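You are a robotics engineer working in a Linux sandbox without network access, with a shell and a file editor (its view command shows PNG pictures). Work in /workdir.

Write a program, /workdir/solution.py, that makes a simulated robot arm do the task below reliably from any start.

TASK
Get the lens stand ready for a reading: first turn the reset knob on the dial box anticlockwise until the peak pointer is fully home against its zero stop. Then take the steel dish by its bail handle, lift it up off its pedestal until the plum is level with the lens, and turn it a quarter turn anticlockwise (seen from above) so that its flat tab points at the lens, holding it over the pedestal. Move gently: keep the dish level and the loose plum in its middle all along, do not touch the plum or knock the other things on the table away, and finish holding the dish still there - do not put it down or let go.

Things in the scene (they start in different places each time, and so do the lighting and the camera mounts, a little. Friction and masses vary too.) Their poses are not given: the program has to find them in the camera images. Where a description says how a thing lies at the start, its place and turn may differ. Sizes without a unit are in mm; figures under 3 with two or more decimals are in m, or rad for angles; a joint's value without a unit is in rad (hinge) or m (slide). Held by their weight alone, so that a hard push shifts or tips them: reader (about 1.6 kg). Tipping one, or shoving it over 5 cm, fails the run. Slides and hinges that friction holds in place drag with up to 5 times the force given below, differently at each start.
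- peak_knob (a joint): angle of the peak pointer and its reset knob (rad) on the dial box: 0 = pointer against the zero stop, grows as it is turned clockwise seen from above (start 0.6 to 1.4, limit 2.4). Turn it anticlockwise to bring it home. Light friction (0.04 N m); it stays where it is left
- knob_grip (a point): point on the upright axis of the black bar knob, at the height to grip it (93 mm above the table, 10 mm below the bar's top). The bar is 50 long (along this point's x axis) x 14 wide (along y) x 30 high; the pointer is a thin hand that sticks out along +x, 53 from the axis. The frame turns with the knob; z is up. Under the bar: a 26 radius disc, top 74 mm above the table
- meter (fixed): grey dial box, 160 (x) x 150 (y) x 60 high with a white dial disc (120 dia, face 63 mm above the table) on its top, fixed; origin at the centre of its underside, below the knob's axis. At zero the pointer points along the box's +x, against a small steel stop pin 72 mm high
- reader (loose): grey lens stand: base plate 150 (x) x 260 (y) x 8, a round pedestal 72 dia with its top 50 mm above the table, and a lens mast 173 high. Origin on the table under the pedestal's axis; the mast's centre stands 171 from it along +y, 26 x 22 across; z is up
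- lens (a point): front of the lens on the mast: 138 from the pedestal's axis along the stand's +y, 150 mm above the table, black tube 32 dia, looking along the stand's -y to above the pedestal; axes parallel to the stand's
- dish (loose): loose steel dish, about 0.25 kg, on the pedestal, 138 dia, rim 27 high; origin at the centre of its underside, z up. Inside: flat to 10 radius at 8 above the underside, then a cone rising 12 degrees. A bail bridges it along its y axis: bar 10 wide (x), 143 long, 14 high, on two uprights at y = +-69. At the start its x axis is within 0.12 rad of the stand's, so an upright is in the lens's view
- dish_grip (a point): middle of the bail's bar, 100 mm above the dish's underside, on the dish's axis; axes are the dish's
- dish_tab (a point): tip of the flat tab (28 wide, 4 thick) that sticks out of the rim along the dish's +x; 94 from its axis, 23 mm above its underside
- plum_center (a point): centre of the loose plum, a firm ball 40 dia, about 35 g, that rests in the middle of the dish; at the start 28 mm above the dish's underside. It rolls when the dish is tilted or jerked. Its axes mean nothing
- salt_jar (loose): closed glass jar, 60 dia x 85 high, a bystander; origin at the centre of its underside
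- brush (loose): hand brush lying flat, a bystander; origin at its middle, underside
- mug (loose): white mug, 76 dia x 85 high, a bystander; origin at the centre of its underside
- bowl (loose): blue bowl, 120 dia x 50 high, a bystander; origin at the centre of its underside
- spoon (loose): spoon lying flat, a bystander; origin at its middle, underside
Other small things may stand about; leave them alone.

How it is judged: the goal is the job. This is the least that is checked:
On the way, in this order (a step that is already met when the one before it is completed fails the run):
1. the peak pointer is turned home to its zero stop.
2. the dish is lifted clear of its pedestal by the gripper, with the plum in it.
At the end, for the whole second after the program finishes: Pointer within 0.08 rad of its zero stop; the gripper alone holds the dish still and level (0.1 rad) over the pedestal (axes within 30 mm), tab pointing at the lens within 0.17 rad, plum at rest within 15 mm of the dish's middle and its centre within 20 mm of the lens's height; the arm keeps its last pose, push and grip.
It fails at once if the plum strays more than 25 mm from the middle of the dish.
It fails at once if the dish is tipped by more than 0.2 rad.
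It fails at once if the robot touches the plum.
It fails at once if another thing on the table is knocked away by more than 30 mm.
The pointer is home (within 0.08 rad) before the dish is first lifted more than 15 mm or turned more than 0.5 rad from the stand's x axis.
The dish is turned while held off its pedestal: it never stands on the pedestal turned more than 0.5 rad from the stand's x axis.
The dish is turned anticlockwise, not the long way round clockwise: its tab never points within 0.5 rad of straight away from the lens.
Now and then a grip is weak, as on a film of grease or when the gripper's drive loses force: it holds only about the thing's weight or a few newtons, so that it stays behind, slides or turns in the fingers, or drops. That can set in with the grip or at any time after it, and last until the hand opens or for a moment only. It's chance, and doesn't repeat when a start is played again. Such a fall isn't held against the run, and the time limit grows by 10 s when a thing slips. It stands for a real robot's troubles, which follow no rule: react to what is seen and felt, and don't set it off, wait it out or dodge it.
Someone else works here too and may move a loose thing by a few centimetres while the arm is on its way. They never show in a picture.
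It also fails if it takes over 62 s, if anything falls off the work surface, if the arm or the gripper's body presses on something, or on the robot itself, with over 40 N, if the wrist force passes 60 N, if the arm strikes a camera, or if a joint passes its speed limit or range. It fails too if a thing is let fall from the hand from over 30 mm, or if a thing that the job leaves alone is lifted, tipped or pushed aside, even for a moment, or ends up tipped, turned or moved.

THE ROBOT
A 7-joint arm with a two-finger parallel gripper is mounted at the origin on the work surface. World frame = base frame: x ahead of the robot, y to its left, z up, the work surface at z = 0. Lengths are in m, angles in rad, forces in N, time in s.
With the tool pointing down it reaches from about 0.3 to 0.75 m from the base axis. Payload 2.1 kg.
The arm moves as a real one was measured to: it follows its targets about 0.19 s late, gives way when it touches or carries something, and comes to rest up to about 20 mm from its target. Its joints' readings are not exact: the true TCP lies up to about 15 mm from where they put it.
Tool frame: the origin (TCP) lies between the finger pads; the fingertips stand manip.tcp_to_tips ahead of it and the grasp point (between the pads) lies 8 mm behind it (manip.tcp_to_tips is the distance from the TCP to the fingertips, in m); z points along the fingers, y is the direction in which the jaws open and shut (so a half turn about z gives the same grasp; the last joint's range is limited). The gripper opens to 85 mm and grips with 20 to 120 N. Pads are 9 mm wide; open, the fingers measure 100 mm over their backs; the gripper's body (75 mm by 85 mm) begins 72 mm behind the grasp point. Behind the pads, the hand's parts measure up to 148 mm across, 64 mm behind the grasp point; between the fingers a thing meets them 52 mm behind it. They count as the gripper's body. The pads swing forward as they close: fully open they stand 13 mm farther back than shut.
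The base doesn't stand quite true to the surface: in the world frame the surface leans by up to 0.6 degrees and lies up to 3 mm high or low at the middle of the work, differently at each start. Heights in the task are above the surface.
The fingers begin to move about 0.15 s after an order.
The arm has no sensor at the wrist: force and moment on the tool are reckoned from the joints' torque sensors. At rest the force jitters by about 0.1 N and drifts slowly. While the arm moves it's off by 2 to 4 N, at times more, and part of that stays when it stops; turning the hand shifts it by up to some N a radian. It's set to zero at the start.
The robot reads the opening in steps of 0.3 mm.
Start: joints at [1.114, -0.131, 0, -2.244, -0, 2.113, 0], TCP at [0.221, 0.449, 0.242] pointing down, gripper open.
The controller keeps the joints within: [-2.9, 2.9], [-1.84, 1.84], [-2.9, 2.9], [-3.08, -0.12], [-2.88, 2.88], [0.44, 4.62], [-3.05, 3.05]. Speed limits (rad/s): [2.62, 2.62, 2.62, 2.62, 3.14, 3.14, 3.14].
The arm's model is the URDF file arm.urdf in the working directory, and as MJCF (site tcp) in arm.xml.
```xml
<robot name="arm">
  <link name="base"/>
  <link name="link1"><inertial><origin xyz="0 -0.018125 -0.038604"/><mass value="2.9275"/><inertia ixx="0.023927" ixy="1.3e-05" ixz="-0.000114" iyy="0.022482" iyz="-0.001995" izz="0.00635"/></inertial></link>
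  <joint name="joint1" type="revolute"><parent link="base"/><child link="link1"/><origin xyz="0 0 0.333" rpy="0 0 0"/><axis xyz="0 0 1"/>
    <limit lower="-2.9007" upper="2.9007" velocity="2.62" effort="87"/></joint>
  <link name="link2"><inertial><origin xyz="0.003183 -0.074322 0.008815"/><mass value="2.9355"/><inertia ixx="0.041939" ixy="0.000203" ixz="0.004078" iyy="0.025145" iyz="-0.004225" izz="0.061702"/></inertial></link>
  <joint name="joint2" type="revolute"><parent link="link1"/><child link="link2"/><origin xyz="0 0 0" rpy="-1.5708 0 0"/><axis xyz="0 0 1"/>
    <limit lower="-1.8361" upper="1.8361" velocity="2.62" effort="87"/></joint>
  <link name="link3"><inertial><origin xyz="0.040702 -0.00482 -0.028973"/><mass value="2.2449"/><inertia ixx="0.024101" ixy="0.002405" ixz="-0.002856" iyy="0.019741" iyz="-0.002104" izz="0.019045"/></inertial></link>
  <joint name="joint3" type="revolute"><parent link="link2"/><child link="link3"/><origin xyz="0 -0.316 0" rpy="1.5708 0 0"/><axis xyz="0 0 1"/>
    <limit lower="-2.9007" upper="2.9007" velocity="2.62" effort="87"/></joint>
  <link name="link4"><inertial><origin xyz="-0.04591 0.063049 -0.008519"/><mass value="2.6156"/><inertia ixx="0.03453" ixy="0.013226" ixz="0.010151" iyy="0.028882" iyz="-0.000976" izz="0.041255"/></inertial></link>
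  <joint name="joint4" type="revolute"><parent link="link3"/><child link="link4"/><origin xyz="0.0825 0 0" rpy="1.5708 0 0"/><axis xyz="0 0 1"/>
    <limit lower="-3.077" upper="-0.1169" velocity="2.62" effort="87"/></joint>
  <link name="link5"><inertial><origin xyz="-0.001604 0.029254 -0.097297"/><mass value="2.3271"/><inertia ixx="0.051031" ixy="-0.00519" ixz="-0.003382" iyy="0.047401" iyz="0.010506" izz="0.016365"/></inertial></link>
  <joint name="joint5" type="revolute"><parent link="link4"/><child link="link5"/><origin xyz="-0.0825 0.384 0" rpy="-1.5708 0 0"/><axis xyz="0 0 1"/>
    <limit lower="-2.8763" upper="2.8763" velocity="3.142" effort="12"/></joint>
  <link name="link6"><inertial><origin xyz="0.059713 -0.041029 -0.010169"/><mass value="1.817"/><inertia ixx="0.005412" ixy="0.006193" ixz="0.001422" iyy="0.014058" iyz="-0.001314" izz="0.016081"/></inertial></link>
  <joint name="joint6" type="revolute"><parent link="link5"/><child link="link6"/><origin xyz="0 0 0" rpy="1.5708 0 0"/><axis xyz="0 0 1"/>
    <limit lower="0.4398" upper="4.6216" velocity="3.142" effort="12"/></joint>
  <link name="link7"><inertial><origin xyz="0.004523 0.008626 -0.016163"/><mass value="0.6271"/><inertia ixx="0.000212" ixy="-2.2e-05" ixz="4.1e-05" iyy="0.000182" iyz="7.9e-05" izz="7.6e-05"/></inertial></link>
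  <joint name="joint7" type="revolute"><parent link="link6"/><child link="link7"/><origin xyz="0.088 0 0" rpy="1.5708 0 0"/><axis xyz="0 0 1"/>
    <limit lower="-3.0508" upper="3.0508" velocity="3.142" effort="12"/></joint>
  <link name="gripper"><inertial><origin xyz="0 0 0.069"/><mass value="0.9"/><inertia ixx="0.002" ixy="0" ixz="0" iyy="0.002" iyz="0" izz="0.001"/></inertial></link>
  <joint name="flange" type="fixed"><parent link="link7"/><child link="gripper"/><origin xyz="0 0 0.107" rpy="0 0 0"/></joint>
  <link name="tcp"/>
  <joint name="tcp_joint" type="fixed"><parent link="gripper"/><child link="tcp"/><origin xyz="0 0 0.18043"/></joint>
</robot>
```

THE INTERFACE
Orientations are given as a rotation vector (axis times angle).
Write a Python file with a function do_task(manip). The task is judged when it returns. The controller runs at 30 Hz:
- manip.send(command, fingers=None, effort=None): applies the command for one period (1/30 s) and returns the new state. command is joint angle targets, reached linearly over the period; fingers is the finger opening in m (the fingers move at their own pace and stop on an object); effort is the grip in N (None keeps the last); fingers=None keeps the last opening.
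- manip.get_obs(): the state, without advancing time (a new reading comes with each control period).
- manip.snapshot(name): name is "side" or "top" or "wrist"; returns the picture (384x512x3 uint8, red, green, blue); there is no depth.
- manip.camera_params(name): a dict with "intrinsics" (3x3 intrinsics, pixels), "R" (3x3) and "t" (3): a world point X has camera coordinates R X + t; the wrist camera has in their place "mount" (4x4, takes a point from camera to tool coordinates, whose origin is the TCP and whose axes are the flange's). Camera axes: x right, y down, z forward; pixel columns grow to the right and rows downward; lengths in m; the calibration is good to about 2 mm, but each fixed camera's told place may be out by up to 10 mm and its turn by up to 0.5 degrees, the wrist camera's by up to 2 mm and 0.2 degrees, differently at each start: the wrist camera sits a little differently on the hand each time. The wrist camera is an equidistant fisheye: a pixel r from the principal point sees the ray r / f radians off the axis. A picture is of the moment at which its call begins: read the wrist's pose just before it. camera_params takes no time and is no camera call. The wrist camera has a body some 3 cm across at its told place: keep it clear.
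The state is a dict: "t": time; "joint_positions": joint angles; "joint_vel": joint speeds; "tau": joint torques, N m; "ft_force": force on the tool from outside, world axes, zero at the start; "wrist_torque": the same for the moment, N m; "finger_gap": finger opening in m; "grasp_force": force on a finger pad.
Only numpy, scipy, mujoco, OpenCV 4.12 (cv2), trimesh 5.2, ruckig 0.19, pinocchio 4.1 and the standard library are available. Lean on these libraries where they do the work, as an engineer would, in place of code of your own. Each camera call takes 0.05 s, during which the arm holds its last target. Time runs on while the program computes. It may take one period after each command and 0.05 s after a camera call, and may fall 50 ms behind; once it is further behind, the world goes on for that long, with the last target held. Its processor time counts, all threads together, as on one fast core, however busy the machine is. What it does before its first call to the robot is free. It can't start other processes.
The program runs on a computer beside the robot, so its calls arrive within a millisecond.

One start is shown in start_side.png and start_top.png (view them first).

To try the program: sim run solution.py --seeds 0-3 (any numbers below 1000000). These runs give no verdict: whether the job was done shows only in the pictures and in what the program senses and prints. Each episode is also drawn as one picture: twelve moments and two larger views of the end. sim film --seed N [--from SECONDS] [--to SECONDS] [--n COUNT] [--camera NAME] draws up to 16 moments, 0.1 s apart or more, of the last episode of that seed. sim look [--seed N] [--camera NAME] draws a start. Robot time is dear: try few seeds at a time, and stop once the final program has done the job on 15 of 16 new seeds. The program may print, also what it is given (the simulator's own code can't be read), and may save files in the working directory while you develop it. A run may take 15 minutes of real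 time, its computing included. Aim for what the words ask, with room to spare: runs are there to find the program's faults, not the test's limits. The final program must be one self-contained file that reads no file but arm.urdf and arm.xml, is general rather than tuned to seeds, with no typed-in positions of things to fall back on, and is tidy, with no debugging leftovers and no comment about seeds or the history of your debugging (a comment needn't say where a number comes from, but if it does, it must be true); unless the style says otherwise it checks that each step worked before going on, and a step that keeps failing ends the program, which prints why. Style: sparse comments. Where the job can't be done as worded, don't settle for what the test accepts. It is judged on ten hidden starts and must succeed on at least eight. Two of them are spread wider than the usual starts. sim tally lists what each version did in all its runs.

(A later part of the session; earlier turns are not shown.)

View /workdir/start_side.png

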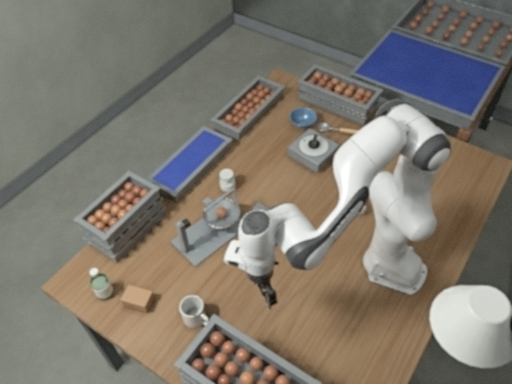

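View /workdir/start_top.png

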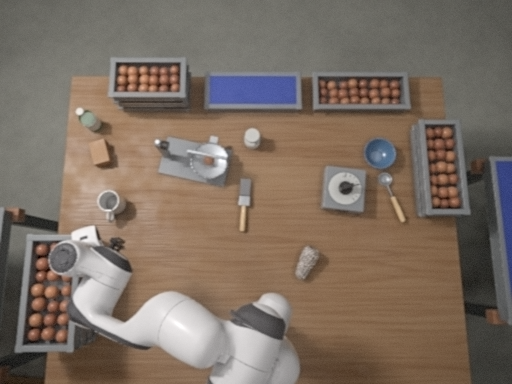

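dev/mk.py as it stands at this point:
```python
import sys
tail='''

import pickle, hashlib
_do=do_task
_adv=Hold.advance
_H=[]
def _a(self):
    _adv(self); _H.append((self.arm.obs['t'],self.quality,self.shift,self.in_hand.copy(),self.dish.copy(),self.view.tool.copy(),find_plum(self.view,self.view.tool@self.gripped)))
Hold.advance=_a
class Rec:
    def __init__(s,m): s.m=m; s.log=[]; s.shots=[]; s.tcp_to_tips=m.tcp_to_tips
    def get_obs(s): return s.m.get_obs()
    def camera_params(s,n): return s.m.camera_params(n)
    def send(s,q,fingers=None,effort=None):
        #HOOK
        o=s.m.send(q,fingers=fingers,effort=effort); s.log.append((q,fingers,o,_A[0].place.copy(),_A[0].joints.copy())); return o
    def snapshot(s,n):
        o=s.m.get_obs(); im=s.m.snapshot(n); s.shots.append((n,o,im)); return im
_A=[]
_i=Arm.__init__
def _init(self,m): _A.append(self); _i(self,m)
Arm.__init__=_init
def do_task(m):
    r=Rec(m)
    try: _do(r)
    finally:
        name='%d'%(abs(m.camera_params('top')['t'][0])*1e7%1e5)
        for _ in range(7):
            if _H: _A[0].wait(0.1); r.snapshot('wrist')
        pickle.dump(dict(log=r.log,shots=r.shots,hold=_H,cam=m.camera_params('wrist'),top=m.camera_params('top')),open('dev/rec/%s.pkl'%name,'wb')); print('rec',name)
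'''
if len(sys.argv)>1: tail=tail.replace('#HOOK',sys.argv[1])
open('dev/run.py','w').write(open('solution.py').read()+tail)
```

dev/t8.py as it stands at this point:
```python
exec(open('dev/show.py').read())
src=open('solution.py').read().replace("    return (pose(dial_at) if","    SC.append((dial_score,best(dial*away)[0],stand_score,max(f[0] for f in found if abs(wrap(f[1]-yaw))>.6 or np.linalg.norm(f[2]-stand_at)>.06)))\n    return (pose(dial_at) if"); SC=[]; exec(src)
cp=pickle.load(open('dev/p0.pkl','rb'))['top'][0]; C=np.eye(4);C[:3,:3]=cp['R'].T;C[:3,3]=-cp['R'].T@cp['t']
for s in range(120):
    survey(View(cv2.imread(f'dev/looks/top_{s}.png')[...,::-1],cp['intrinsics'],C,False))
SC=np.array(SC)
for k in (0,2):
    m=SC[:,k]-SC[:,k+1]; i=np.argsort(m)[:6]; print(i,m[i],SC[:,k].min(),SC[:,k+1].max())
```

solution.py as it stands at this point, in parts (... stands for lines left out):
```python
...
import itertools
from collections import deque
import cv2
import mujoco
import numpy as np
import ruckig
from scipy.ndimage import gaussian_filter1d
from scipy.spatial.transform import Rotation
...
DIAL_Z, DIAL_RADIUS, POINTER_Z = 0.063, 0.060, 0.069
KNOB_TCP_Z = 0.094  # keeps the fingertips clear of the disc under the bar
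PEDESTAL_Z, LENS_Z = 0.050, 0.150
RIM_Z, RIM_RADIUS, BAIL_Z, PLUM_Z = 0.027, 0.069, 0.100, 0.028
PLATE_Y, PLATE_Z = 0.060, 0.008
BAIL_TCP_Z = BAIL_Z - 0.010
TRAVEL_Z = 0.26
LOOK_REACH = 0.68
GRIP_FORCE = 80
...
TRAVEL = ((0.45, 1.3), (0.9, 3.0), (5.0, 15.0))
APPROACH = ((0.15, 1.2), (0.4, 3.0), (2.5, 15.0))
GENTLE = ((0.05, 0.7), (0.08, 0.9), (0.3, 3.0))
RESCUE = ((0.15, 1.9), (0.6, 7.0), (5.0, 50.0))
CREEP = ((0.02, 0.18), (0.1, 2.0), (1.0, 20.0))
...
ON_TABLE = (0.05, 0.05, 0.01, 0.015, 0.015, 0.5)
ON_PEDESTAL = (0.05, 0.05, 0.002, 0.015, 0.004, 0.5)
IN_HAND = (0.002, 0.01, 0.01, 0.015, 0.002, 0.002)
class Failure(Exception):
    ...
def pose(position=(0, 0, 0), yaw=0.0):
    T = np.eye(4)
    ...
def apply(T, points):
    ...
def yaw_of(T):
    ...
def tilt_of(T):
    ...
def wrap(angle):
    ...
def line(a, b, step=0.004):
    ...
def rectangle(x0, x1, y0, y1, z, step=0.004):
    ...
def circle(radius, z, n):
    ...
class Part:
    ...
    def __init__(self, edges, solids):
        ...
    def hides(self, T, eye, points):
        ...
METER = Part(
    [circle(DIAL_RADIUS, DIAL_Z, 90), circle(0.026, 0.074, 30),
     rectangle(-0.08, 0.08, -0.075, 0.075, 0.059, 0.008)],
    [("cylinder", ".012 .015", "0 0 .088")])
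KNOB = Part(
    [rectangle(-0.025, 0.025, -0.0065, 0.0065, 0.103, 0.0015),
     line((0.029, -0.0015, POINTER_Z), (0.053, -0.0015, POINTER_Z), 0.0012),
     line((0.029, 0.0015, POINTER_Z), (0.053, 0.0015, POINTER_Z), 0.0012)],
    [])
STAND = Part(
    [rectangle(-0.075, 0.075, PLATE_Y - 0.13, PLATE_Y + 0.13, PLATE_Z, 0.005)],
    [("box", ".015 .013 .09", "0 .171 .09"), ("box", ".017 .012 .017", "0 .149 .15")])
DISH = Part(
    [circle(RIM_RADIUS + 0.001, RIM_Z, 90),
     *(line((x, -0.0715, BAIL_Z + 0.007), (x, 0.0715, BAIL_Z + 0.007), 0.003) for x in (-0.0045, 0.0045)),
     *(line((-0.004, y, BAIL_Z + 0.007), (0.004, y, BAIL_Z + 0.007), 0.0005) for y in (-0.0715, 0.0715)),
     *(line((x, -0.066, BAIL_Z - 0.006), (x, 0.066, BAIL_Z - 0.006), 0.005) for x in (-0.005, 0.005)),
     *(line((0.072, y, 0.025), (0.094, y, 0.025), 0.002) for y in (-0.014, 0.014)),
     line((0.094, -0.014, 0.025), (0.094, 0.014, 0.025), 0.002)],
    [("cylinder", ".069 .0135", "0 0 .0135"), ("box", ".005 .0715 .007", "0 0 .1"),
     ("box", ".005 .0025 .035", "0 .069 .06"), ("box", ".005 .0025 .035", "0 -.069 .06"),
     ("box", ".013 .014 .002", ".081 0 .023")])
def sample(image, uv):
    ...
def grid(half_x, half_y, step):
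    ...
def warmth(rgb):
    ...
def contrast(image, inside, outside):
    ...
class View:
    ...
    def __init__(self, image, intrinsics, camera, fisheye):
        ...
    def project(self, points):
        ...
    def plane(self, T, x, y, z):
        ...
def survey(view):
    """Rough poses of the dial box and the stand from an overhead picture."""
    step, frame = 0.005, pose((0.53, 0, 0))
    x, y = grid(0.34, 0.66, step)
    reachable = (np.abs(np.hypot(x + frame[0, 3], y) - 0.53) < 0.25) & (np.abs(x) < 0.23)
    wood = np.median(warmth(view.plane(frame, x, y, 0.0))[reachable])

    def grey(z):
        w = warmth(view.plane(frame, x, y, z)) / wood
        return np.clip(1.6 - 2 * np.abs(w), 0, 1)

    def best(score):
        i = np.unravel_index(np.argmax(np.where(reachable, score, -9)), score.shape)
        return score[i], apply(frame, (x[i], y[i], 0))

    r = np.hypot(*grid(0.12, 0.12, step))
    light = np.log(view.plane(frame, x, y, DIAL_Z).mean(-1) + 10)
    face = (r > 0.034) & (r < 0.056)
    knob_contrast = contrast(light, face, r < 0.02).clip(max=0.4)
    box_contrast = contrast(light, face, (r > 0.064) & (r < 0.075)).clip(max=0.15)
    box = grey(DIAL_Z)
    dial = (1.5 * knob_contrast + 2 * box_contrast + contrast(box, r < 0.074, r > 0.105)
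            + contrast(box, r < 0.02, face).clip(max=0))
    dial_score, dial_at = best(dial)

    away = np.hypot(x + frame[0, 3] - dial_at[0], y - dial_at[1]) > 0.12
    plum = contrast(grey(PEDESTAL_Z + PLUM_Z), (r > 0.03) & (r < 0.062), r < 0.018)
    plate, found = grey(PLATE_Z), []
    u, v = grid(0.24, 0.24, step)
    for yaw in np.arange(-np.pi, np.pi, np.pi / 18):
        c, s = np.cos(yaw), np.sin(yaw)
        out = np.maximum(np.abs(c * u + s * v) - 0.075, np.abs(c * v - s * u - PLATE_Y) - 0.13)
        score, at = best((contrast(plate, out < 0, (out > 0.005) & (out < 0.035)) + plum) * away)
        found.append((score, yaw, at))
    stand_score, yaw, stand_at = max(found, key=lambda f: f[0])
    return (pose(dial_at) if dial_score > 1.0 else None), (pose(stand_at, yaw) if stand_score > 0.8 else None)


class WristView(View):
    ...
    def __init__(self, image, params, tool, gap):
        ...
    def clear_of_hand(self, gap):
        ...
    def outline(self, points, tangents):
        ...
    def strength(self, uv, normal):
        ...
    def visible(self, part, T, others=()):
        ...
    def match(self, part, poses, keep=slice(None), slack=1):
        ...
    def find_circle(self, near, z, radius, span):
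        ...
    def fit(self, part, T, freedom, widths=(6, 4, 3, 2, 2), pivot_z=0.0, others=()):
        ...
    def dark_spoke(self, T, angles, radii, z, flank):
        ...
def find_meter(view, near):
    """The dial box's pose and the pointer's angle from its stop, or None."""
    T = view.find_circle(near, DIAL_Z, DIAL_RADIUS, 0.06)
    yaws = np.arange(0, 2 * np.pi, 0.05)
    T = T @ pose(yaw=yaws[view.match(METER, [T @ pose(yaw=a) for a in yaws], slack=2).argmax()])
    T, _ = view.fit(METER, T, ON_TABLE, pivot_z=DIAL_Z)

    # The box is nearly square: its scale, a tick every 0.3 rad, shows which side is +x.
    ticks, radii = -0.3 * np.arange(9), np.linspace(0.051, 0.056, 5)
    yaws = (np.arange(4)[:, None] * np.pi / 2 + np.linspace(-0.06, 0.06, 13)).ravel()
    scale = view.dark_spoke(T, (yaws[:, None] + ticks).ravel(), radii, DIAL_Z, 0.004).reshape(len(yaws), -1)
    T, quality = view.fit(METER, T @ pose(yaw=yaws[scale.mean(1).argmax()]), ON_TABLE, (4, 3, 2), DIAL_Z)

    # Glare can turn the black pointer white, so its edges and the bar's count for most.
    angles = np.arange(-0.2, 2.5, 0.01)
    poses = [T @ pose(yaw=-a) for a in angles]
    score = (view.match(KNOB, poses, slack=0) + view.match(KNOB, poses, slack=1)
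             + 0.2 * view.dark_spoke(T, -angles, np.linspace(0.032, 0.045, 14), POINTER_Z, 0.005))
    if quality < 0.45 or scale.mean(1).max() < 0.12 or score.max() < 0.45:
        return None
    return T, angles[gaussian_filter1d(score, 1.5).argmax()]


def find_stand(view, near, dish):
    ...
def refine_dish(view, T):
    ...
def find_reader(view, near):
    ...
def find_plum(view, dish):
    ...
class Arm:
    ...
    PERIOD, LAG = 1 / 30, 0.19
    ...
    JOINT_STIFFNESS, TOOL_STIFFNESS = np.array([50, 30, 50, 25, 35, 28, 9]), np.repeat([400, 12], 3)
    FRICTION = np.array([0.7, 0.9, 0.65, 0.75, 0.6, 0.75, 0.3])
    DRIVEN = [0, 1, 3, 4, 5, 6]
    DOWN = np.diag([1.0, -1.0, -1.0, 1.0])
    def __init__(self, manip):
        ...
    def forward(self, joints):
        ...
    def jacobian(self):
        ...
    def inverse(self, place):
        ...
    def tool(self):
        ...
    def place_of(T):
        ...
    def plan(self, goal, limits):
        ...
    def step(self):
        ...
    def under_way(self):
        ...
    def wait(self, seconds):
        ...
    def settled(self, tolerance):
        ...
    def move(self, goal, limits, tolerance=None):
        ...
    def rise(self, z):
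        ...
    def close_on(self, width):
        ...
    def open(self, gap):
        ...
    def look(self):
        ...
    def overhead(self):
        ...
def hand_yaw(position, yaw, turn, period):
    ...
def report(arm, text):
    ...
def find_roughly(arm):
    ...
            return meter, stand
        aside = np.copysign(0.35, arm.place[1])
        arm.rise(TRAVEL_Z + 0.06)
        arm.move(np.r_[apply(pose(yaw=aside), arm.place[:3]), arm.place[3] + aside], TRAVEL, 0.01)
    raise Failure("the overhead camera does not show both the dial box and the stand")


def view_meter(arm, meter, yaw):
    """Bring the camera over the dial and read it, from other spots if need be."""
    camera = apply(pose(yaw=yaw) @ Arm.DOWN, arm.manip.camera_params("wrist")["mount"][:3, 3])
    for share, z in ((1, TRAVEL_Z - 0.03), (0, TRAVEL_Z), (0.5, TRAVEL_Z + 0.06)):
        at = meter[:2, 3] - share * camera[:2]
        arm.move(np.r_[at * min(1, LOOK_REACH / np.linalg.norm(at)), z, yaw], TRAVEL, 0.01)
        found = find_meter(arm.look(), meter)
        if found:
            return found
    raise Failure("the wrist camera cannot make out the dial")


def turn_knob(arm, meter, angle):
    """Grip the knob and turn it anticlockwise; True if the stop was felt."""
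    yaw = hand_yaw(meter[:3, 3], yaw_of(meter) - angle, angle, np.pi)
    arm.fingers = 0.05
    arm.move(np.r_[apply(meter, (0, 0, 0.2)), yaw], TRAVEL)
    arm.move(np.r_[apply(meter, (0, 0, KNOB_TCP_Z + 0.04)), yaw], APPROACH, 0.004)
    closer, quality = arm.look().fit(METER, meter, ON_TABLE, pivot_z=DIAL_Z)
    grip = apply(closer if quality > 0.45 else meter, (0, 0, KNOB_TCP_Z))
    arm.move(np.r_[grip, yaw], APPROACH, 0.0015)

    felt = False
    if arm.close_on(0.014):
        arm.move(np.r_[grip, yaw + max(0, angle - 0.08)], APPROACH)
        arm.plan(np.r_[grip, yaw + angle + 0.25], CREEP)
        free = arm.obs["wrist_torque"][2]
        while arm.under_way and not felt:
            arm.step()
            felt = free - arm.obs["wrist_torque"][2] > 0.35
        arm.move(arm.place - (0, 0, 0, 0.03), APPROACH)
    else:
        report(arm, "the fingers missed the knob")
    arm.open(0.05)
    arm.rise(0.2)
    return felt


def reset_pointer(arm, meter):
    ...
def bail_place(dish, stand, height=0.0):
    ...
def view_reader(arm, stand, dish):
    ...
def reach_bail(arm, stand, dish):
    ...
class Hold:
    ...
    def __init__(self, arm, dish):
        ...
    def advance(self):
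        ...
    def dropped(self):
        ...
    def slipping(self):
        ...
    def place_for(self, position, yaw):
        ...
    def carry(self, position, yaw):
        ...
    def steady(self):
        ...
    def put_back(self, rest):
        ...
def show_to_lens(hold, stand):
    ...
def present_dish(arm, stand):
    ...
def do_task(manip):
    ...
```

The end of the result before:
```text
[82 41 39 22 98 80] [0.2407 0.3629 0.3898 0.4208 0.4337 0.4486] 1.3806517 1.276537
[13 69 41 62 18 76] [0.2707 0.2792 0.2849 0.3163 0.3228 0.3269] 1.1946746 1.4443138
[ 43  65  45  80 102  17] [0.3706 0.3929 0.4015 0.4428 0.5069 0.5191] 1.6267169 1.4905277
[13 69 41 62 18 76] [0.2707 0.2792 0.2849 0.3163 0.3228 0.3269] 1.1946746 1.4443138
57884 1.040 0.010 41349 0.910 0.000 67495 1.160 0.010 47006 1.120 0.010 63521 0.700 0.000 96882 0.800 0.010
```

```bash
cd /workdir; sed -i 's/dial_score > 1.0/dial_score > 1.2/' solution.py; python dev/mk.py; for s in 82 41 105 77; do sim run dev/run.py --seeds $s; done
```

```text
seed 82: ran (30.83 s, 0.17 s of it while the program computed)
  peaks (forces smoothed over 0.04 s; joint_speed as a share of its limit): {'wrist_N': 4.21, 'joint_speed': 0.52}
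  printed:
      2.7 s  pointer at 0.75 rad
     12.3 s  pointer at -0.11 rad, stop felt
     28.3 s  dish off by [ 2.3 -0.9 -1.8] mm, tab by -0.005 rad, tilt 0.025 rad, plum 8.7 mm from the middle
     28.3 s  done
    rec 67818
seed 82 drawn, picture: /workdir/pics/film_9_82.png
1 run
seed 41: ran (29.36 s, 0.24 s of it while the program computed)
  peaks (forces smoothed over 0.04 s; joint_speed as a share of its limit): {'wrist_N': 6.77, 'joint_speed': 0.45}
  printed:
      1.9 s  pointer at 0.65 rad
     11.7 s  pointer at 0.02 rad, stop felt
     26.9 s  dish off by [ 3.5 -2.3 -2.2] mm, tab by 0.001 rad, tilt 0.033 rad, plum 8.3 mm from the middle
     26.9 s  done
    rec 82337
seed 41 drawn, picture: /workdir/pics/film_10_41.png
1 run
seed 105: ran (35.22 s, 0.2 s of it while the program computed)
  peaks (forces smoothed over 0.04 s; joint_speed as a share of its limit): {'wrist_N': 9.02, 'joint_speed': 0.41}
  printed:
      1.9 s  pointer at 1.02 rad
     12.4 s  pointer at 0.02 rad, stop felt
     19.2 s  the grip is failing: dish moved 0.2 mm, 15 N
     32.8 s  dish off by [ 3.6 -4.1  0.3] mm, tab by -0.003 rad, tilt 0.030 rad, plum 7.7 mm from the middle
     32.8 s  done
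    rec 71319
seed 105 drawn, picture: /workdir/pics/film_11_105.png
1 run
seed 77: ran (32.71 s, 0.24 s of it while the program computed)
  peaks (forces smoothed over 0.04 s; joint_speed as a share of its limit): {'wrist_N': 5.59, 'joint_speed': 0.53}
  printed:
      2.8 s  pointer at 0.73 rad
     12.4 s  pointer at 0.00 rad, stop felt
     30.2 s  dish off by [ 0.5 -2.3  0. ] mm, tab by -0.003 rad, tilt 0.027 rad, plum 7.2 mm from the middle
     30.2 s  done
    rec 34261
seed 77 drawn, picture: /workdir/pics/film_12_77.png
1 run
```

```bash
cd /workdir; sed -i 's/^ALL=.*/ALL=(57884,41349,67495,47006,63521,96882,67818,82337,71319,34261)/' dev/show.py; python -c "
exec(open('dev/show.py').read())
d=load(71319);track(d,18.3,21,2)
ims=[]
for n in ALL[-4:]:
    d=load(n);V=views(d);m,s=rough(d)
    for i in (0,2):
        v=V[i][1];T,b=find_meter(v,m); im=draw(v,[(KNOB,T@pose(yaw=-b),())],4); c=(v.project(apply(T,(0,0,.07)))*4-(360,0)).astype(int); ims.append(im[c[1]-220:c[1]+220,c[0]-220:c[0]+220])
    h=d['hold'][-1]; V=dict(V); v=V[min(V,key=lambda t:abs(t-h[0]))]; im=draw(v,[(DISH,h[4],())],2); ims.append(im[100:540,100:540]); print(n,max(x[2] for x in d['hold']),h[4][:2,2],rv(Arm.DOWN@h[3]),h[6],d['hold'][0][4][:2,2])
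sheet(ims,3)"
```

View /workdir/dev/m.png

```text
18.33 [ 0.5048 -0.2967  0.1429 -1.6063] [ 0.5  0.1 -1.3] [ 0.002 -0.   ] 0.003 [-0.2 -3.7  0.2] 0.46 10.1 0
18.40 [ 0.5048 -0.2967  0.1429 -1.6063] [ 0.5  0.  -1.2] [ 0.002 -0.001] 0.003 [-0.  -3.8  0.6] 0.46 8.8 34
18.47 [ 0.5048 -0.2967  0.1429 -1.6063] [ 0.6  0.  -1.1] [ 0.002 -0.001] 0.003 [ 0.2 -3.9 -0.8] 0.45 7.5 69
18.53 [ 0.5048 -0.2967  0.1429 -1.6063] [ 0.6  0.  -1. ] [ 0.002 -0.001] 0.003 [ 0.2 -3.7 -0.3] 0.46 7.2 79
18.60 [ 0.5048 -0.2967  0.1429 -1.6063] [ 0.6  0.  -1. ] [ 0.002 -0.001] 0.003 [ 0.3 -3.9 -0.1] 0.47 7.2 79
18.72 [ 0.5048 -0.2967  0.1429 -1.6063] [ 0.6  0.  -1. ] [ 0.002 -0.001] 0.003 [ 0.4 -3.8 -0.1] 0.47 7.2 79
18.83 [ 0.5049 -0.2968  0.143  -1.6062] [ 0.6  0.1 -1.1] [ 0.002 -0.001] 0.003 [ 0.3 -3.8 -0. ] 0.46 7.2 79
18.90 [ 0.5049 -0.2969  0.1433 -1.6061] [ 0.5  0.2 -1.4] [ 0.002 -0.001] 0.003 [ 0.2 -3.7  0. ] 0.47 7.2 79
19.02 [ 0.5049 -0.2969  0.1438 -1.606 ] [ 0.5  0.3 -1.9] [ 0.002 -0.001] 0.003 [ 0.1 -3.8 -0.9] 0.45 7.2 79
19.13 [ 0.5049 -0.297   0.1447 -1.6059] [ 0.5  0.3 -2.8] [ 0.002 -0.001] 0.002 [-0.3 -3.7 -1. ] 0.44 9.5 17
19.20 [ 0.5049 -0.2971  0.146  -1.6058] [ 0.6  0.4 -3.9] [ 0.002 -0.001] 0.002 [-0.3 -3.6 -1.1] 0.45 9.5 15
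19.32 [ 0.5048 -0.2971  0.1473 -1.6053] [ 1.1 -0.  -4.3] [ 0.003 -0.001] 0.002 [ 0.2 -3.4 -1.3] 0.51 9.5 14
19.38 [ 0.5044 -0.2969  0.1475 -1.6047] [ 1.7 -0.5 -3.1] [ 0.003 -0.001] 0.001 [ 0.6 -3.7 -1.9] 0.54 9.5 14
19.45 [ 0.5041 -0.2967  0.1457 -1.604 ] [ 2.1 -0.8  0.7] [ 0.003 -0.002] 0.000 [ 0.4 -4.3 -1.5] 0.58 9.5 13
19.52 [ 0.5038 -0.2965  0.1428 -1.6034] [ 2.7 -1.3  5.6] [ 0.006 -0.003] -0.001 [-0.2 -4.5 -1.1] 0.52 9.5 12
19.58 [ 0.5035 -0.2964  0.1404 -1.6028] [ 3.3 -1.8  9. ] [ 0.007 -0.004] -0.002 [-0.5 -4.5 -0.4] 0.47 9.5 12
19.65 [ 0.5032 -0.2962  0.1396 -1.6022] [ 3.5 -1.9  9.7] [ 0.007 -0.004] -0.002 [ 0.3 -5.1  1.1] 0.47 9.5 12
19.72 [ 0.5032 -0.2961  0.1396 -1.602 ] [ 3.2 -1.7  9.4] [ 0.006 -0.004] -0.002 [ 0.6 -5.1  1.5] 0.52 9.5 13
19.78 [ 0.5032 -0.2961  0.1396 -1.602 ] [ 2.6 -1.4  8.7] [ 0.005 -0.003] -0.002 [ 1.  -4.8  2.2] 0.59 9.5 14
19.85 [ 0.5032 -0.2961  0.1396 -1.602 ] [ 1.7 -0.8  7.8] [ 0.003 -0.002] -0.002 [ 1.6 -4.9  2.4] 0.72 9.5 14
19.92 [ 0.5032 -0.2961  0.1396 -1.602 ] [ 0.8 -0.3  6.7] [ 0.002 -0.001] -0.002 [ 1.8 -4.7  2.2] 0.72 9.5 15
19.98 [ 0.5032 -0.2961  0.1396 -1.602 ] [ 0.3 -0.   5.6] [ 0.001 -0.   ] -0.002 [ 1.7 -4.3  2.2] 0.66 9.5 15
20.10 [ 0.5032 -0.2961  0.1396 -1.602 ] [-0.1  0.2  4.1] [ 0.001 -0.   ] -0.002 [ 1.6 -4.   2.6] 0.60 9.5 16
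20.17 [ 0.5032 -0.2961  0.1396 -1.602 ] [-0.1  0.2  3.5] [ 0.001 -0.   ] -0.002 [ 1.5 -4.1  2.6] 0.59 9.5 16
20.23 [ 0.5032 -0.2961  0.1396 -1.602 ] [-0.1  0.2  3.2] [ 0.001 -0.   ] -0.002 [ 1.5 -4.   2.9] 0.60 9.5 16
20.30 [ 0.5032 -0.2961  0.1396 -1.602 ] [0.  0.1 3.2] [ 0.001 -0.   ] -0.002 [ 0.6 -4.1 -0.3] 0.58 10.1 1
20.37 [ 0.5032 -0.2961  0.1396 -1.602 ] [-0.7  0.5  2. ] [-0.001  0.001] -0.002 [ 0.6 -3.7  1. ] 0.56 12.4 0
20.43 [ 0.5032 -0.2961  0.1396 -1.602 ] [-1.5  0.9  0.6] [-0.003  0.002] -0.003 [ 0.7 -4.1  1.1] 0.62 14.7 0
20.50 [ 0.5032 -0.2961  0.1396 -1.602 ] [-2.   1.2 -0.6] [-0.005  0.003] -0.003 [ 0.7 -4.2  0.8] 0.67 17.0 0
20.57 [ 0.5032 -0.2961  0.1396 -1.602 ] [-2.   1.1 -1.2] [-0.005  0.003] -0.003 [ 0.9 -4.1  0.5] 0.66 23.5 0
20.63 [ 0.5032 -0.2961  0.1396 -1.602 ] [-1.8  1.  -1.4] [-0.005  0.003] -0.003 [ 0.9 -4.3  0.5] 0.66 33.3 0
20.70 [ 0.5032 -0.2961  0.1396 -1.602 ] [-1.5  0.8 -1.3] [-0.004  0.002] -0.003 [ 0.8 -4.1  0.4] 0.61 43.4 0
20.77 [ 0.5032 -0.2961  0.1397 -1.6016] [-1.4  0.7 -1.3] [-0.003  0.002] -0.003 [ 0.6 -4.2  0.3] 0.62 53.5 0
20.83 [ 0.5037 -0.2961  0.1405 -1.5989] [-1.8  0.6 -2.1] [-0.003  0.002] -0.006 [ 0.7 -4.2  0.4] 0.59 63.2 0
20.90 [ 0.5046 -0.2961  0.1419 -1.5944] [-2.6  0.6 -3.5] [-0.003  0.002] -0.010 [ 0.6 -4.2  0.4] 0.61 69.8 0
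20.97 [ 0.5053 -0.296   0.1431 -1.5905] [-3.2  0.5 -4.5] [-0.002  0.002] -0.012 [ 0.1 -4.2 -0.4] 0.59 70.1 0
67818 0.0025376487640878997 [-0.0083 -0.0211] [-0.0003 -0.0263  1.5768] [-0.0066 -0.0057] [-0.0195 -0.0029]
82337 0.0007757388701112772 [-0.0252 -0.0172] [-0.0167 -0.0309  1.574 ] [-0.0084  0.0025] [-0.0164  0.0253]
71319 0.002893349656960428 [-0.0228 -0.0043] [-0.0159 -0.0209  1.5816] [-0.0077  0.0019] [-0.0028  0.0467]
34261 0.0038007439716443523 [-0.0223 -0.0114] [-0.0051 -0.0257  1.5752] [0.0051 0.0051] [-0.0142  0.0201]
```

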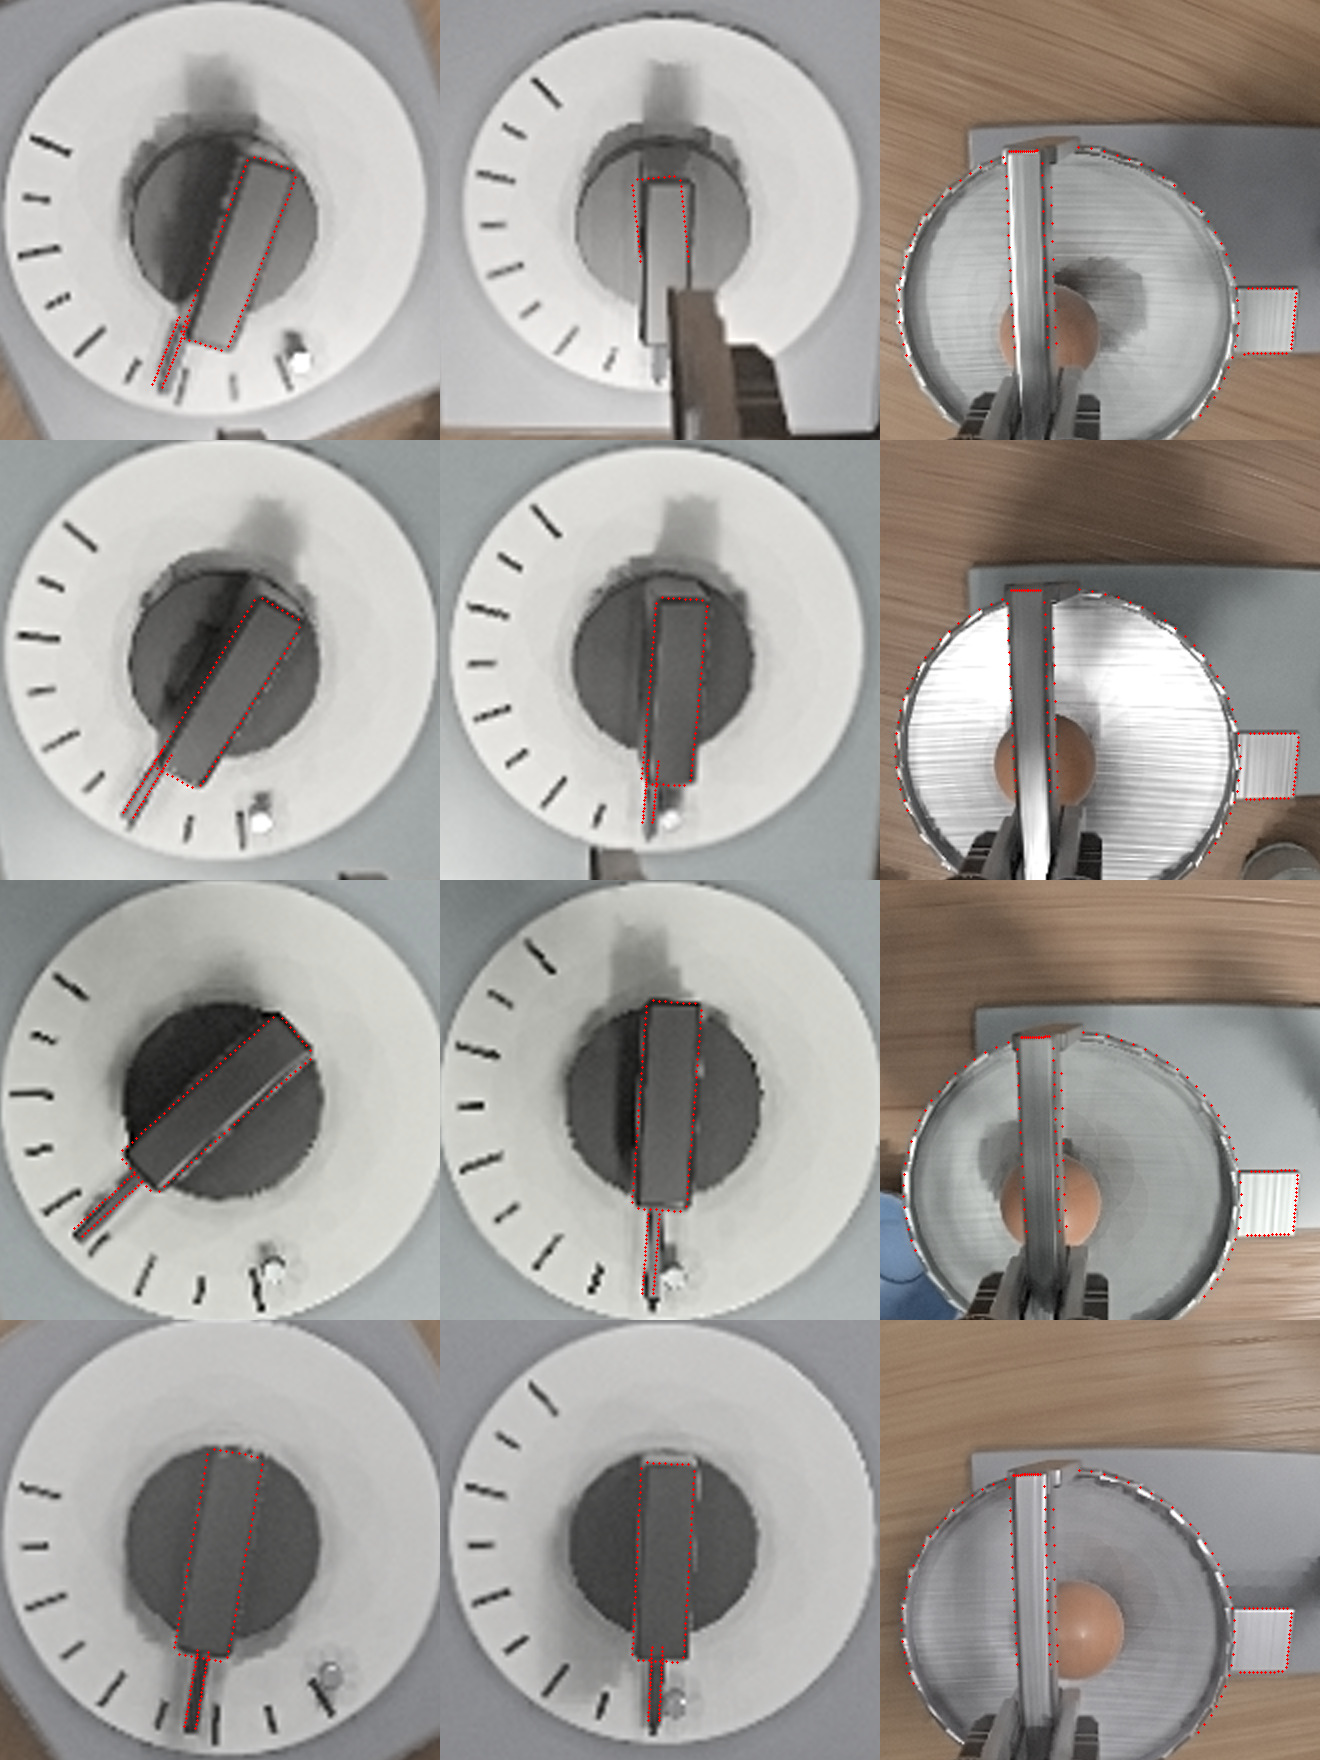

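```bash
cd /workdir; python - <<'E'
s=open('solution.py').read()
a=s.index("def view_meter"); b=s.index("def turn_knob")
s=s[:a]+'''def view_meter(arm, meter, yaw):
    """Bring the camera over the dial and read it, from other spots if need be."""
    camera = arm.manip.camera_params("wrist")["mount"][:3, 3]
    yaws = np.arctan2(meter[1, 3], meter[0, 3]) + np.arange(-2.2, 2.3, 0.1)
    spots = np.array([meter[:2, 3] - apply(pose(yaw=a) @ Arm.DOWN, camera)[:2] for a in yaws])
    overreach = np.maximum(np.linalg.norm(spots, axis=1) - LOOK_REACH, 0)
    best = np.argmin(np.abs(yaws - yaw) + 100 * overreach)
    arm.fingers = 0.085
    for share, z in ((1, TRAVEL_Z - 0.03), (0.3, TRAVEL_Z), (0.7, TRAVEL_Z + 0.05)):
        arm.move(np.r_[share * spots[best] + (1 - share) * meter[:2, 3], z, yaws[best]], TRAVEL, 0.01)
        found = find_meter(arm.look(), meter)
        if found:
            return found
    raise Failure("the wrist camera cannot make out the dial")


'''+s[b:]
s=s.replace('''    if quality < 0.45 or scale.mean(1).max() < 0.12 or score.max() < 0.45:
        return None
    return T, angles[gaussian_filter1d(score, 1.5).argmax()]''','''    best = gaussian_filter1d(score, 1.5).argmax()
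    clear = view.visible(KNOB, poses[best]).all()
    if not clear or quality < 0.45 or scale.mean(1).max() < 0.12 or score[best] < 0.45 or angles[best] < -0.07:
        return None
    return T, angles[best]''')
open('solution.py','w').write(s)
E
python dev/mk.py "if len(_H)==38 and getattr(s,'n',0)<2: s.n=getattr(s,'n',0)+1; fingers=0.0105
        if len(_H)==39 and s.n<4: s.n+=1; fingers=0.0105"; sim run dev/run.py --seeds 82
```

```text
seed 82: stopped at 43.63 s: the program stopped with an error, or used up its computing time (43.63 s, 0.16 s of it while the program computed)
  peaks (forces smoothed over 0.04 s; joint_speed as a share of its limit): {'wrist_N': 11.88, 'joint_speed': 0.57}
  printed:
    Traceback (most recent call last):
      File "/workdir/dev/run.py", line 806, in do_task
        pickle.dump(dict(log=r.log,shots=r.shots,hold=_H,cam=m.camera_params('wrist'),top=m.camera_params('top')),open('dev/rec/%s.pkl'%name,'wb')); print('rec',name)
        ~~~~~~~~~~~^^^^^^^^^^^^^^^^^^^^^^^^^^^^^^^^^^^^^^^^^^^^^^^^^^^^^^^^^^^^^^^^^^^^^^^^^^^^^^^^^^^^^^^^^^^^^^^^^^^^^^^^^^^^^^^^^^^^^^^^^^^^^^^^
    OSError: [Errno 27] File too large
      3.5 s  pointer at 0.72 rad
     15.2 s  pointer at 0.02 rad, stop felt
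     27.3 s  the grip is failing: dish moved 11.7 mm, 50 N
     42.5 s  dish off by [ 1.7 -0.6 -1.9] mm, tab by -0.006 rad, tilt 0.023 rad, plum 7.4 mm from the middle
     42.5 s  done
seed 82 drawn, picture: /workdir/pics/film_13_82.png
1 run
```

```bash
cd /workdir; sim film --seed 82 --from 26.8 --to 30.4 --n 12 --camera wrist; sed -i "s/shots=r.shots,/shots=r.shots[:150],/" dev/mk.py; python dev/mk.py "if len(_H)>=12 and getattr(s,'n',0)<8: s.n=getattr(s,'n',0)+1; fingers=0.013"; sim run dev/run.py --seeds 5
```

```text
picture: /workdir/pics/part_0_82.png
seed 5: ran (42.58 s, 0.33 s of it while the program computed)
  peaks (forces smoothed over 0.04 s; joint_speed as a share of its limit): {'wrist_N': 16.66, 'joint_speed': 0.64}
  printed:
      2.9 s  pointer at 0.99 rad
     13.1 s  pointer at 0.00 rad, stop felt
     22.8 s  the grip is failing: dish moved 23.3 mm, 0 N
     24.5 s  the dish fell
     40.1 s  dish off by [ 2.9 -2.3 -1.7] mm, tab by -0.004 rad, tilt 0.021 rad, plum 7.6 mm from the middle
     40.1 s  done
    rec 4495
seed 5 drawn, picture: /workdir/pics/film_14_5.png
1 run
```

View /workdir/pics/part_0_82.png

```bash
cd /workdir; python -c "
exec(open('dev/show.py').read())
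d=load(4495);track(d,22.3,27,3);d['hold']=d['hold'][9:18];hold(d)"; sim film --seed 5 --from 22.4 --to 25.7 --n 12 --camera wrist
```

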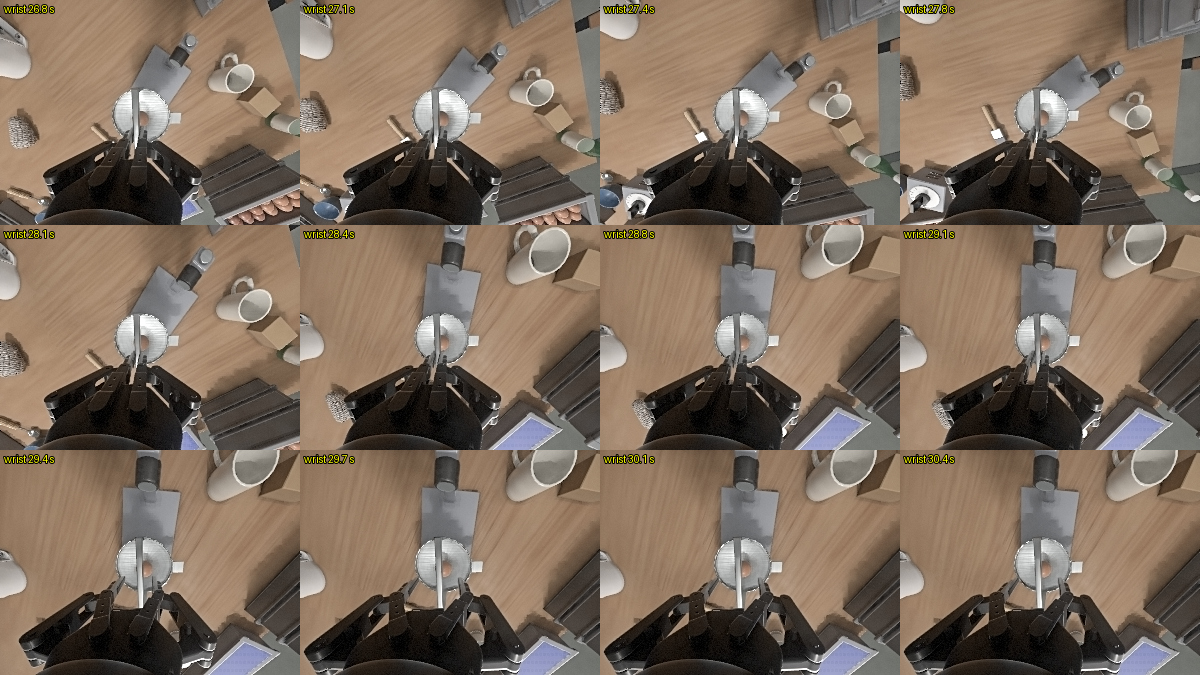

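```text
22.34 [ 0.5605  0.2443  0.173  -1.7112] [-0.7  0.1 -8.3] [-0.006 -0.002] -0.000 [ 3.2 -3.  -3.4] -0.83 7.2 78
22.49 [ 0.5604  0.2443  0.178  -1.7113] [-0.8 -0.  -7.8] [-0.005 -0.002] -0.000 [ 2.9 -3.2 -3. ] -0.86 7.2 78
22.64 [ 0.5604  0.2443  0.183  -1.7113] [-0.8 -0.1 -7.8] [-0.004 -0.002] -0.000 [ 2.5 -3.  -3.1] -0.76 7.2 78
22.79 [ 0.5604  0.2444  0.188  -1.7113] [-0.4  0.  -7.6] [-0.003 -0.001] -0.000 [ 2.3 -2.8 -0.8] -0.69 12.7 0
22.94 [ 0.5603  0.2445  0.1927 -1.7115] [ 0.8  0.4 -3.8] [0.002 0.001] 0.000 [ 2.4 -3.8 -1.2] -0.90 13.0 0
23.04 [ 0.5603  0.2448  0.1941 -1.7118] [ 0.8  0.1 -0.2] [0.003 0.001] 0.000 [ 2.9 -3.4 -1.3] -0.90 13.0 0
23.14 [ 0.5602  0.2451  0.1896 -1.7122] [ 0.6 -0.3  7.3] [0.004 0.002] 0.001 [ 2.2 -3.9 -1.5] -0.92 7.2 0
23.24 [ 0.5602  0.2454  0.1805 -1.7125] [ 0.3 -0.7 16.1] [0.003 0.001] 0.001 [ 2.9 -3.6 -0.3] -0.92 0.0 0
23.34 [ 0.5601  0.2457  0.1712 -1.7129] [-1.8 -1.9 21. ] [-0.003 -0.001] 0.002 [ 2.3 -3.2  1.5] -0.80 0.0 0
23.44 [ 0.5601  0.2459  0.1663 -1.7132] [-2.6 -2.2 17.7] [-0.005 -0.002] 0.002 [ 2.2 -3.6  1.9] -0.83 0.0 0
23.54 [ 0.5601  0.2461  0.1657 -1.7135] [-2.5 -1.9  8.4] [-0.005 -0.002] 0.003 [ 1.9 -4.1  0.7] -0.89 0.0 0
23.64 [ 0.5601  0.2461  0.1657 -1.7135] [-0.5 -0.7  8.1] [0.001 0.   ] 0.004 [ 1.8 -4.3  0.9] -0.89 0.0 0
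23.74 [ 0.5601  0.2461  0.1657 -1.7135] [-0.2 -0.5  7.5] [0.002 0.001] 0.004 [-0.  -5.4  7.8] -0.92 0.0 4
23.84 [ 0.5601  0.2461  0.1657 -1.7135] [-0.2 -0.5  7.6] [0.002 0.001] 0.004 [-0.  -5.7  7.4] -0.98 0.0 3
23.99 [ 0.5601  0.2461  0.1657 -1.7135] [-0.2 -0.5  7.6] [0.002 0.001] 0.003 [ 0.1 -5.7  7.8] -0.97 0.0 4
24.09 [ 0.5601  0.2461  0.1657 -1.7135] [-0.2 -0.5  7.5] [0.002 0.001] 0.003 [-0.1 -5.8  8.7] -0.98 0.0 4
24.19 [ 0.5601  0.2461  0.1657 -1.7135] [ 0.9 -0.4  7.5] [0.005 0.002] 0.002 [ 1.7 -7.2 10.4] -0.97 2.9 5
24.29 [ 0.5601  0.2461  0.1657 -1.7135] [ 2.4 -0.9  7.6] [0.009 0.003] 0.001 [ 2.5 -6.7 10. ] -0.98 6.5 5
24.39 [ 0.5601  0.2461  0.1657 -1.7135] [ 4.  -0.8  7.8] [0.013 0.005] -0.000 [ 2.6 -5.2  6.8] -0.87 14.0 3
24.49 [ 0.5601  0.2461  0.1657 -1.7135] [ 4.6 -0.4  7.2] [0.015 0.006] 0.000 [ 2.4 -4.9 10.3] -0.86 29.0 5
24.59 [ 0.5601  0.2461  0.1658 -1.7135] [ 4.3 -0.1  6.3] [0.014 0.005] 0.001 [ 2.1 -5.2  9.4] -0.92 44.0 4
24.69 [ 0.5601  0.2461  0.1677 -1.7135] [2.8 0.3 1.4] [0.009 0.003] 0.001 [ 2.2 -4.6  8.6] -1.00 59.0 4
24.79 [ 0.5601  0.2461  0.1731 -1.7135] [ 0.8  0.9 -7.9] [0.003 0.   ] 0.002 [ 2.4 -4.5 14.4] -0.97 69.8 8
24.89 [ 0.5601  0.2461  0.1814 -1.7135] [ -0.9   1.  -15.9] [-0.002 -0.002] 0.002 [ 3.  -4.4  3.4] -1.08 70.1 2
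24.99 [ 0.5601  0.2461  0.1901 -1.7135] [ -2.1   0.6 -24.2] [-0.008 -0.004] 0.002 [ 3.1 -4.4 -1. ] -1.02 70.1 0
25.09 [ 0.5601  0.2461  0.1967 -1.7135] [ -2.3   0.5 -28.3] [-0.012 -0.006] 0.002 [ 3.4 -4.6 -2.5] -1.06 70.1 0
25.19 [ 0.5601  0.2461  0.1996 -1.7135] [ -1.2   1.  -24.1] [-0.012 -0.006] 0.002 [ 3.3 -4.5 -2.4] -1.06 70.1 0
25.29 [ 0.5601  0.2461  0.2    -1.7135] [  0.    1.5 -14.4] [-0.008 -0.004] 0.002 [ 1.9 -4.3 -1.7] -0.94 70.1 0
25.39 [ 0.5601  0.2461  0.2002 -1.7135] [ 0.3  1.7 -5.6] [-0.003 -0.002] 0.001 [ 2.  -3.5 -1.3] -0.84 70.1 0
25.49 [ 0.5602  0.246   0.2039 -1.7132] [-0.2  1.6 -4. ] [-0.001 -0.001] 0.001 [ 2.2 -3.5 -1.1] -0.83 70.1 0
25.59 [ 0.5605  0.2455  0.2148 -1.7124] [ -1.    1.9 -13.4] [-0.001 -0.001] 0.000 [ 2.  -3.8 -1.2] -0.85 70.1 0
25.69 [ 0.5609  0.2449  0.2305 -1.7112] [ -2.1   2.2 -27.9] [-0.004 -0.002] -0.001 [ 2.2 -3.2 -1.8] -0.79 70.1 0
25.79 [ 0.5614  0.2443  0.2461 -1.7101] [ -2.5   2.1 -37. ] [-0.007 -0.004] -0.003 [ 1.5 -3.9 -2.5] -0.83 70.1 0
25.89 [ 0.5617  0.2438  0.2566 -1.7093] [ -1.4   1.3 -33.4] [-0.008 -0.004] -0.006 [ 1.9 -3.6 -2. ] -0.82 70.1 0
25.99 [ 0.5617  0.2437  0.2598 -1.7091] [  0.1  -0.3 -18.2] [-0.004 -0.002] -0.007 [ 3.  -3.7 -1.7] -0.90 70.1 0
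26.09 [ 0.5617  0.2437  0.26   -1.7091] [ 0.7 -1.7 -2.2] [0.002 0.   ] -0.006 [ 2.5 -3.7  0.2] -0.85 70.1 0
26.33 [ 0.5617  0.2437  0.2599 -1.709 ] [-0.5 -2.2  6.9] [0.005 0.002] -0.004 [ 3.3 -4.  -0.9] -1.03 70.1 0
26.43 [ 0.5613  0.2437  0.2581 -1.7076] [-0.2 -2.2  7.9] [0.004 0.001] -0.005 [ 3.4 -3.9 -0.2] -1.00 70.1 0
26.53 [ 0.5599  0.2438  0.2526 -1.7036] [ 0.2 -2.5 11.2] [ 0. -0.] -0.009 [ 3.7 -3.3  1. ] -0.91 70.1 0
26.63 [ 0.5576  0.2439  0.2431 -1.6967] [ 0.6 -3.1 15.8] [-0.003 -0.002] -0.013 [ 3.2 -2.9  1.5] -0.79 70.1 0
26.73 [ 0.5544  0.2441  0.23   -1.687 ] [ 2.3 -3.  22.1] [-0.002 -0.001] -0.018 [ 2.9 -3.4  2.2] -0.85 70.1 0
26.83 [ 0.5507  0.2443  0.2151 -1.6761] [ 4.4 -2.3 27.3] [-0.001 -0.001] -0.021 [ 2.  -3.3  2.2] -0.74 70.1 0
26.93 [ 0.5472  0.2445  0.2009 -1.6657] [ 6.  -1.  27.7] [-0.002 -0.001] -0.022 [ 2.3 -2.3  2. ] -0.62 70.1 0
22.23 q0.58 s3.3 [ 1.7 -3.3 95.1] [ 0.008 -0.017  1.57 ] [0.5625 0.2421 0.0649] 0.014 [5.5 3.2]
22.38 q0.58 s3.5 [ 1.8 -3.2 95.2] [ 0.007 -0.018  1.57 ] [0.5622 0.2419 0.0707] 0.015 [5.5 3. ]
22.52 q0.58 s3.4 [ 1.8 -3.2 95.2] [ 0.007 -0.018  1.57 ] [0.5622 0.2419 0.0762] 0.015 [5.5 3. ]
22.68 q0.58 s3.5 [ 1.8 -3.2 95.2] [ 0.007 -0.018  1.57 ] [0.5623 0.2419 0.0811] 0.015 [5.4 3.1]
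22.82 q0.54 s23.3 [  2.1  -2.2 115.2] [ 0.004 -0.022  1.57 ] [0.562  0.2422 0.067 ] 0.019 [ 7. 11.]
23.84 q0.44 s31.5 [  1.    0.1 123.3] [ 0.021 -0.005  1.571] [0.5599 0.2447 0.05  ] 0.021 [4.  8.1]
30.35 q0.56 s0.1 [-0.2 -3.  87.7] [ 0.004 -0.011  1.57 ] [0.5439 0.2475 0.051 ] 0.013 [1.3 2.5]
30.50 q0.56 s0.2 [-0.1 -3.  87.8] [ 0.004 -0.011  1.57 ] [0.5439 0.2475 0.0509] 0.013 [1.3 2.5]
30.65 q0.56 s0.2 [-0.1 -3.  87.8] [ 0.003 -0.012  1.57 ] [0.5439 0.2475 0.051 ] 0.013 [1.3 2.5]
picture: /workdir/pics/part_1_5.png
```

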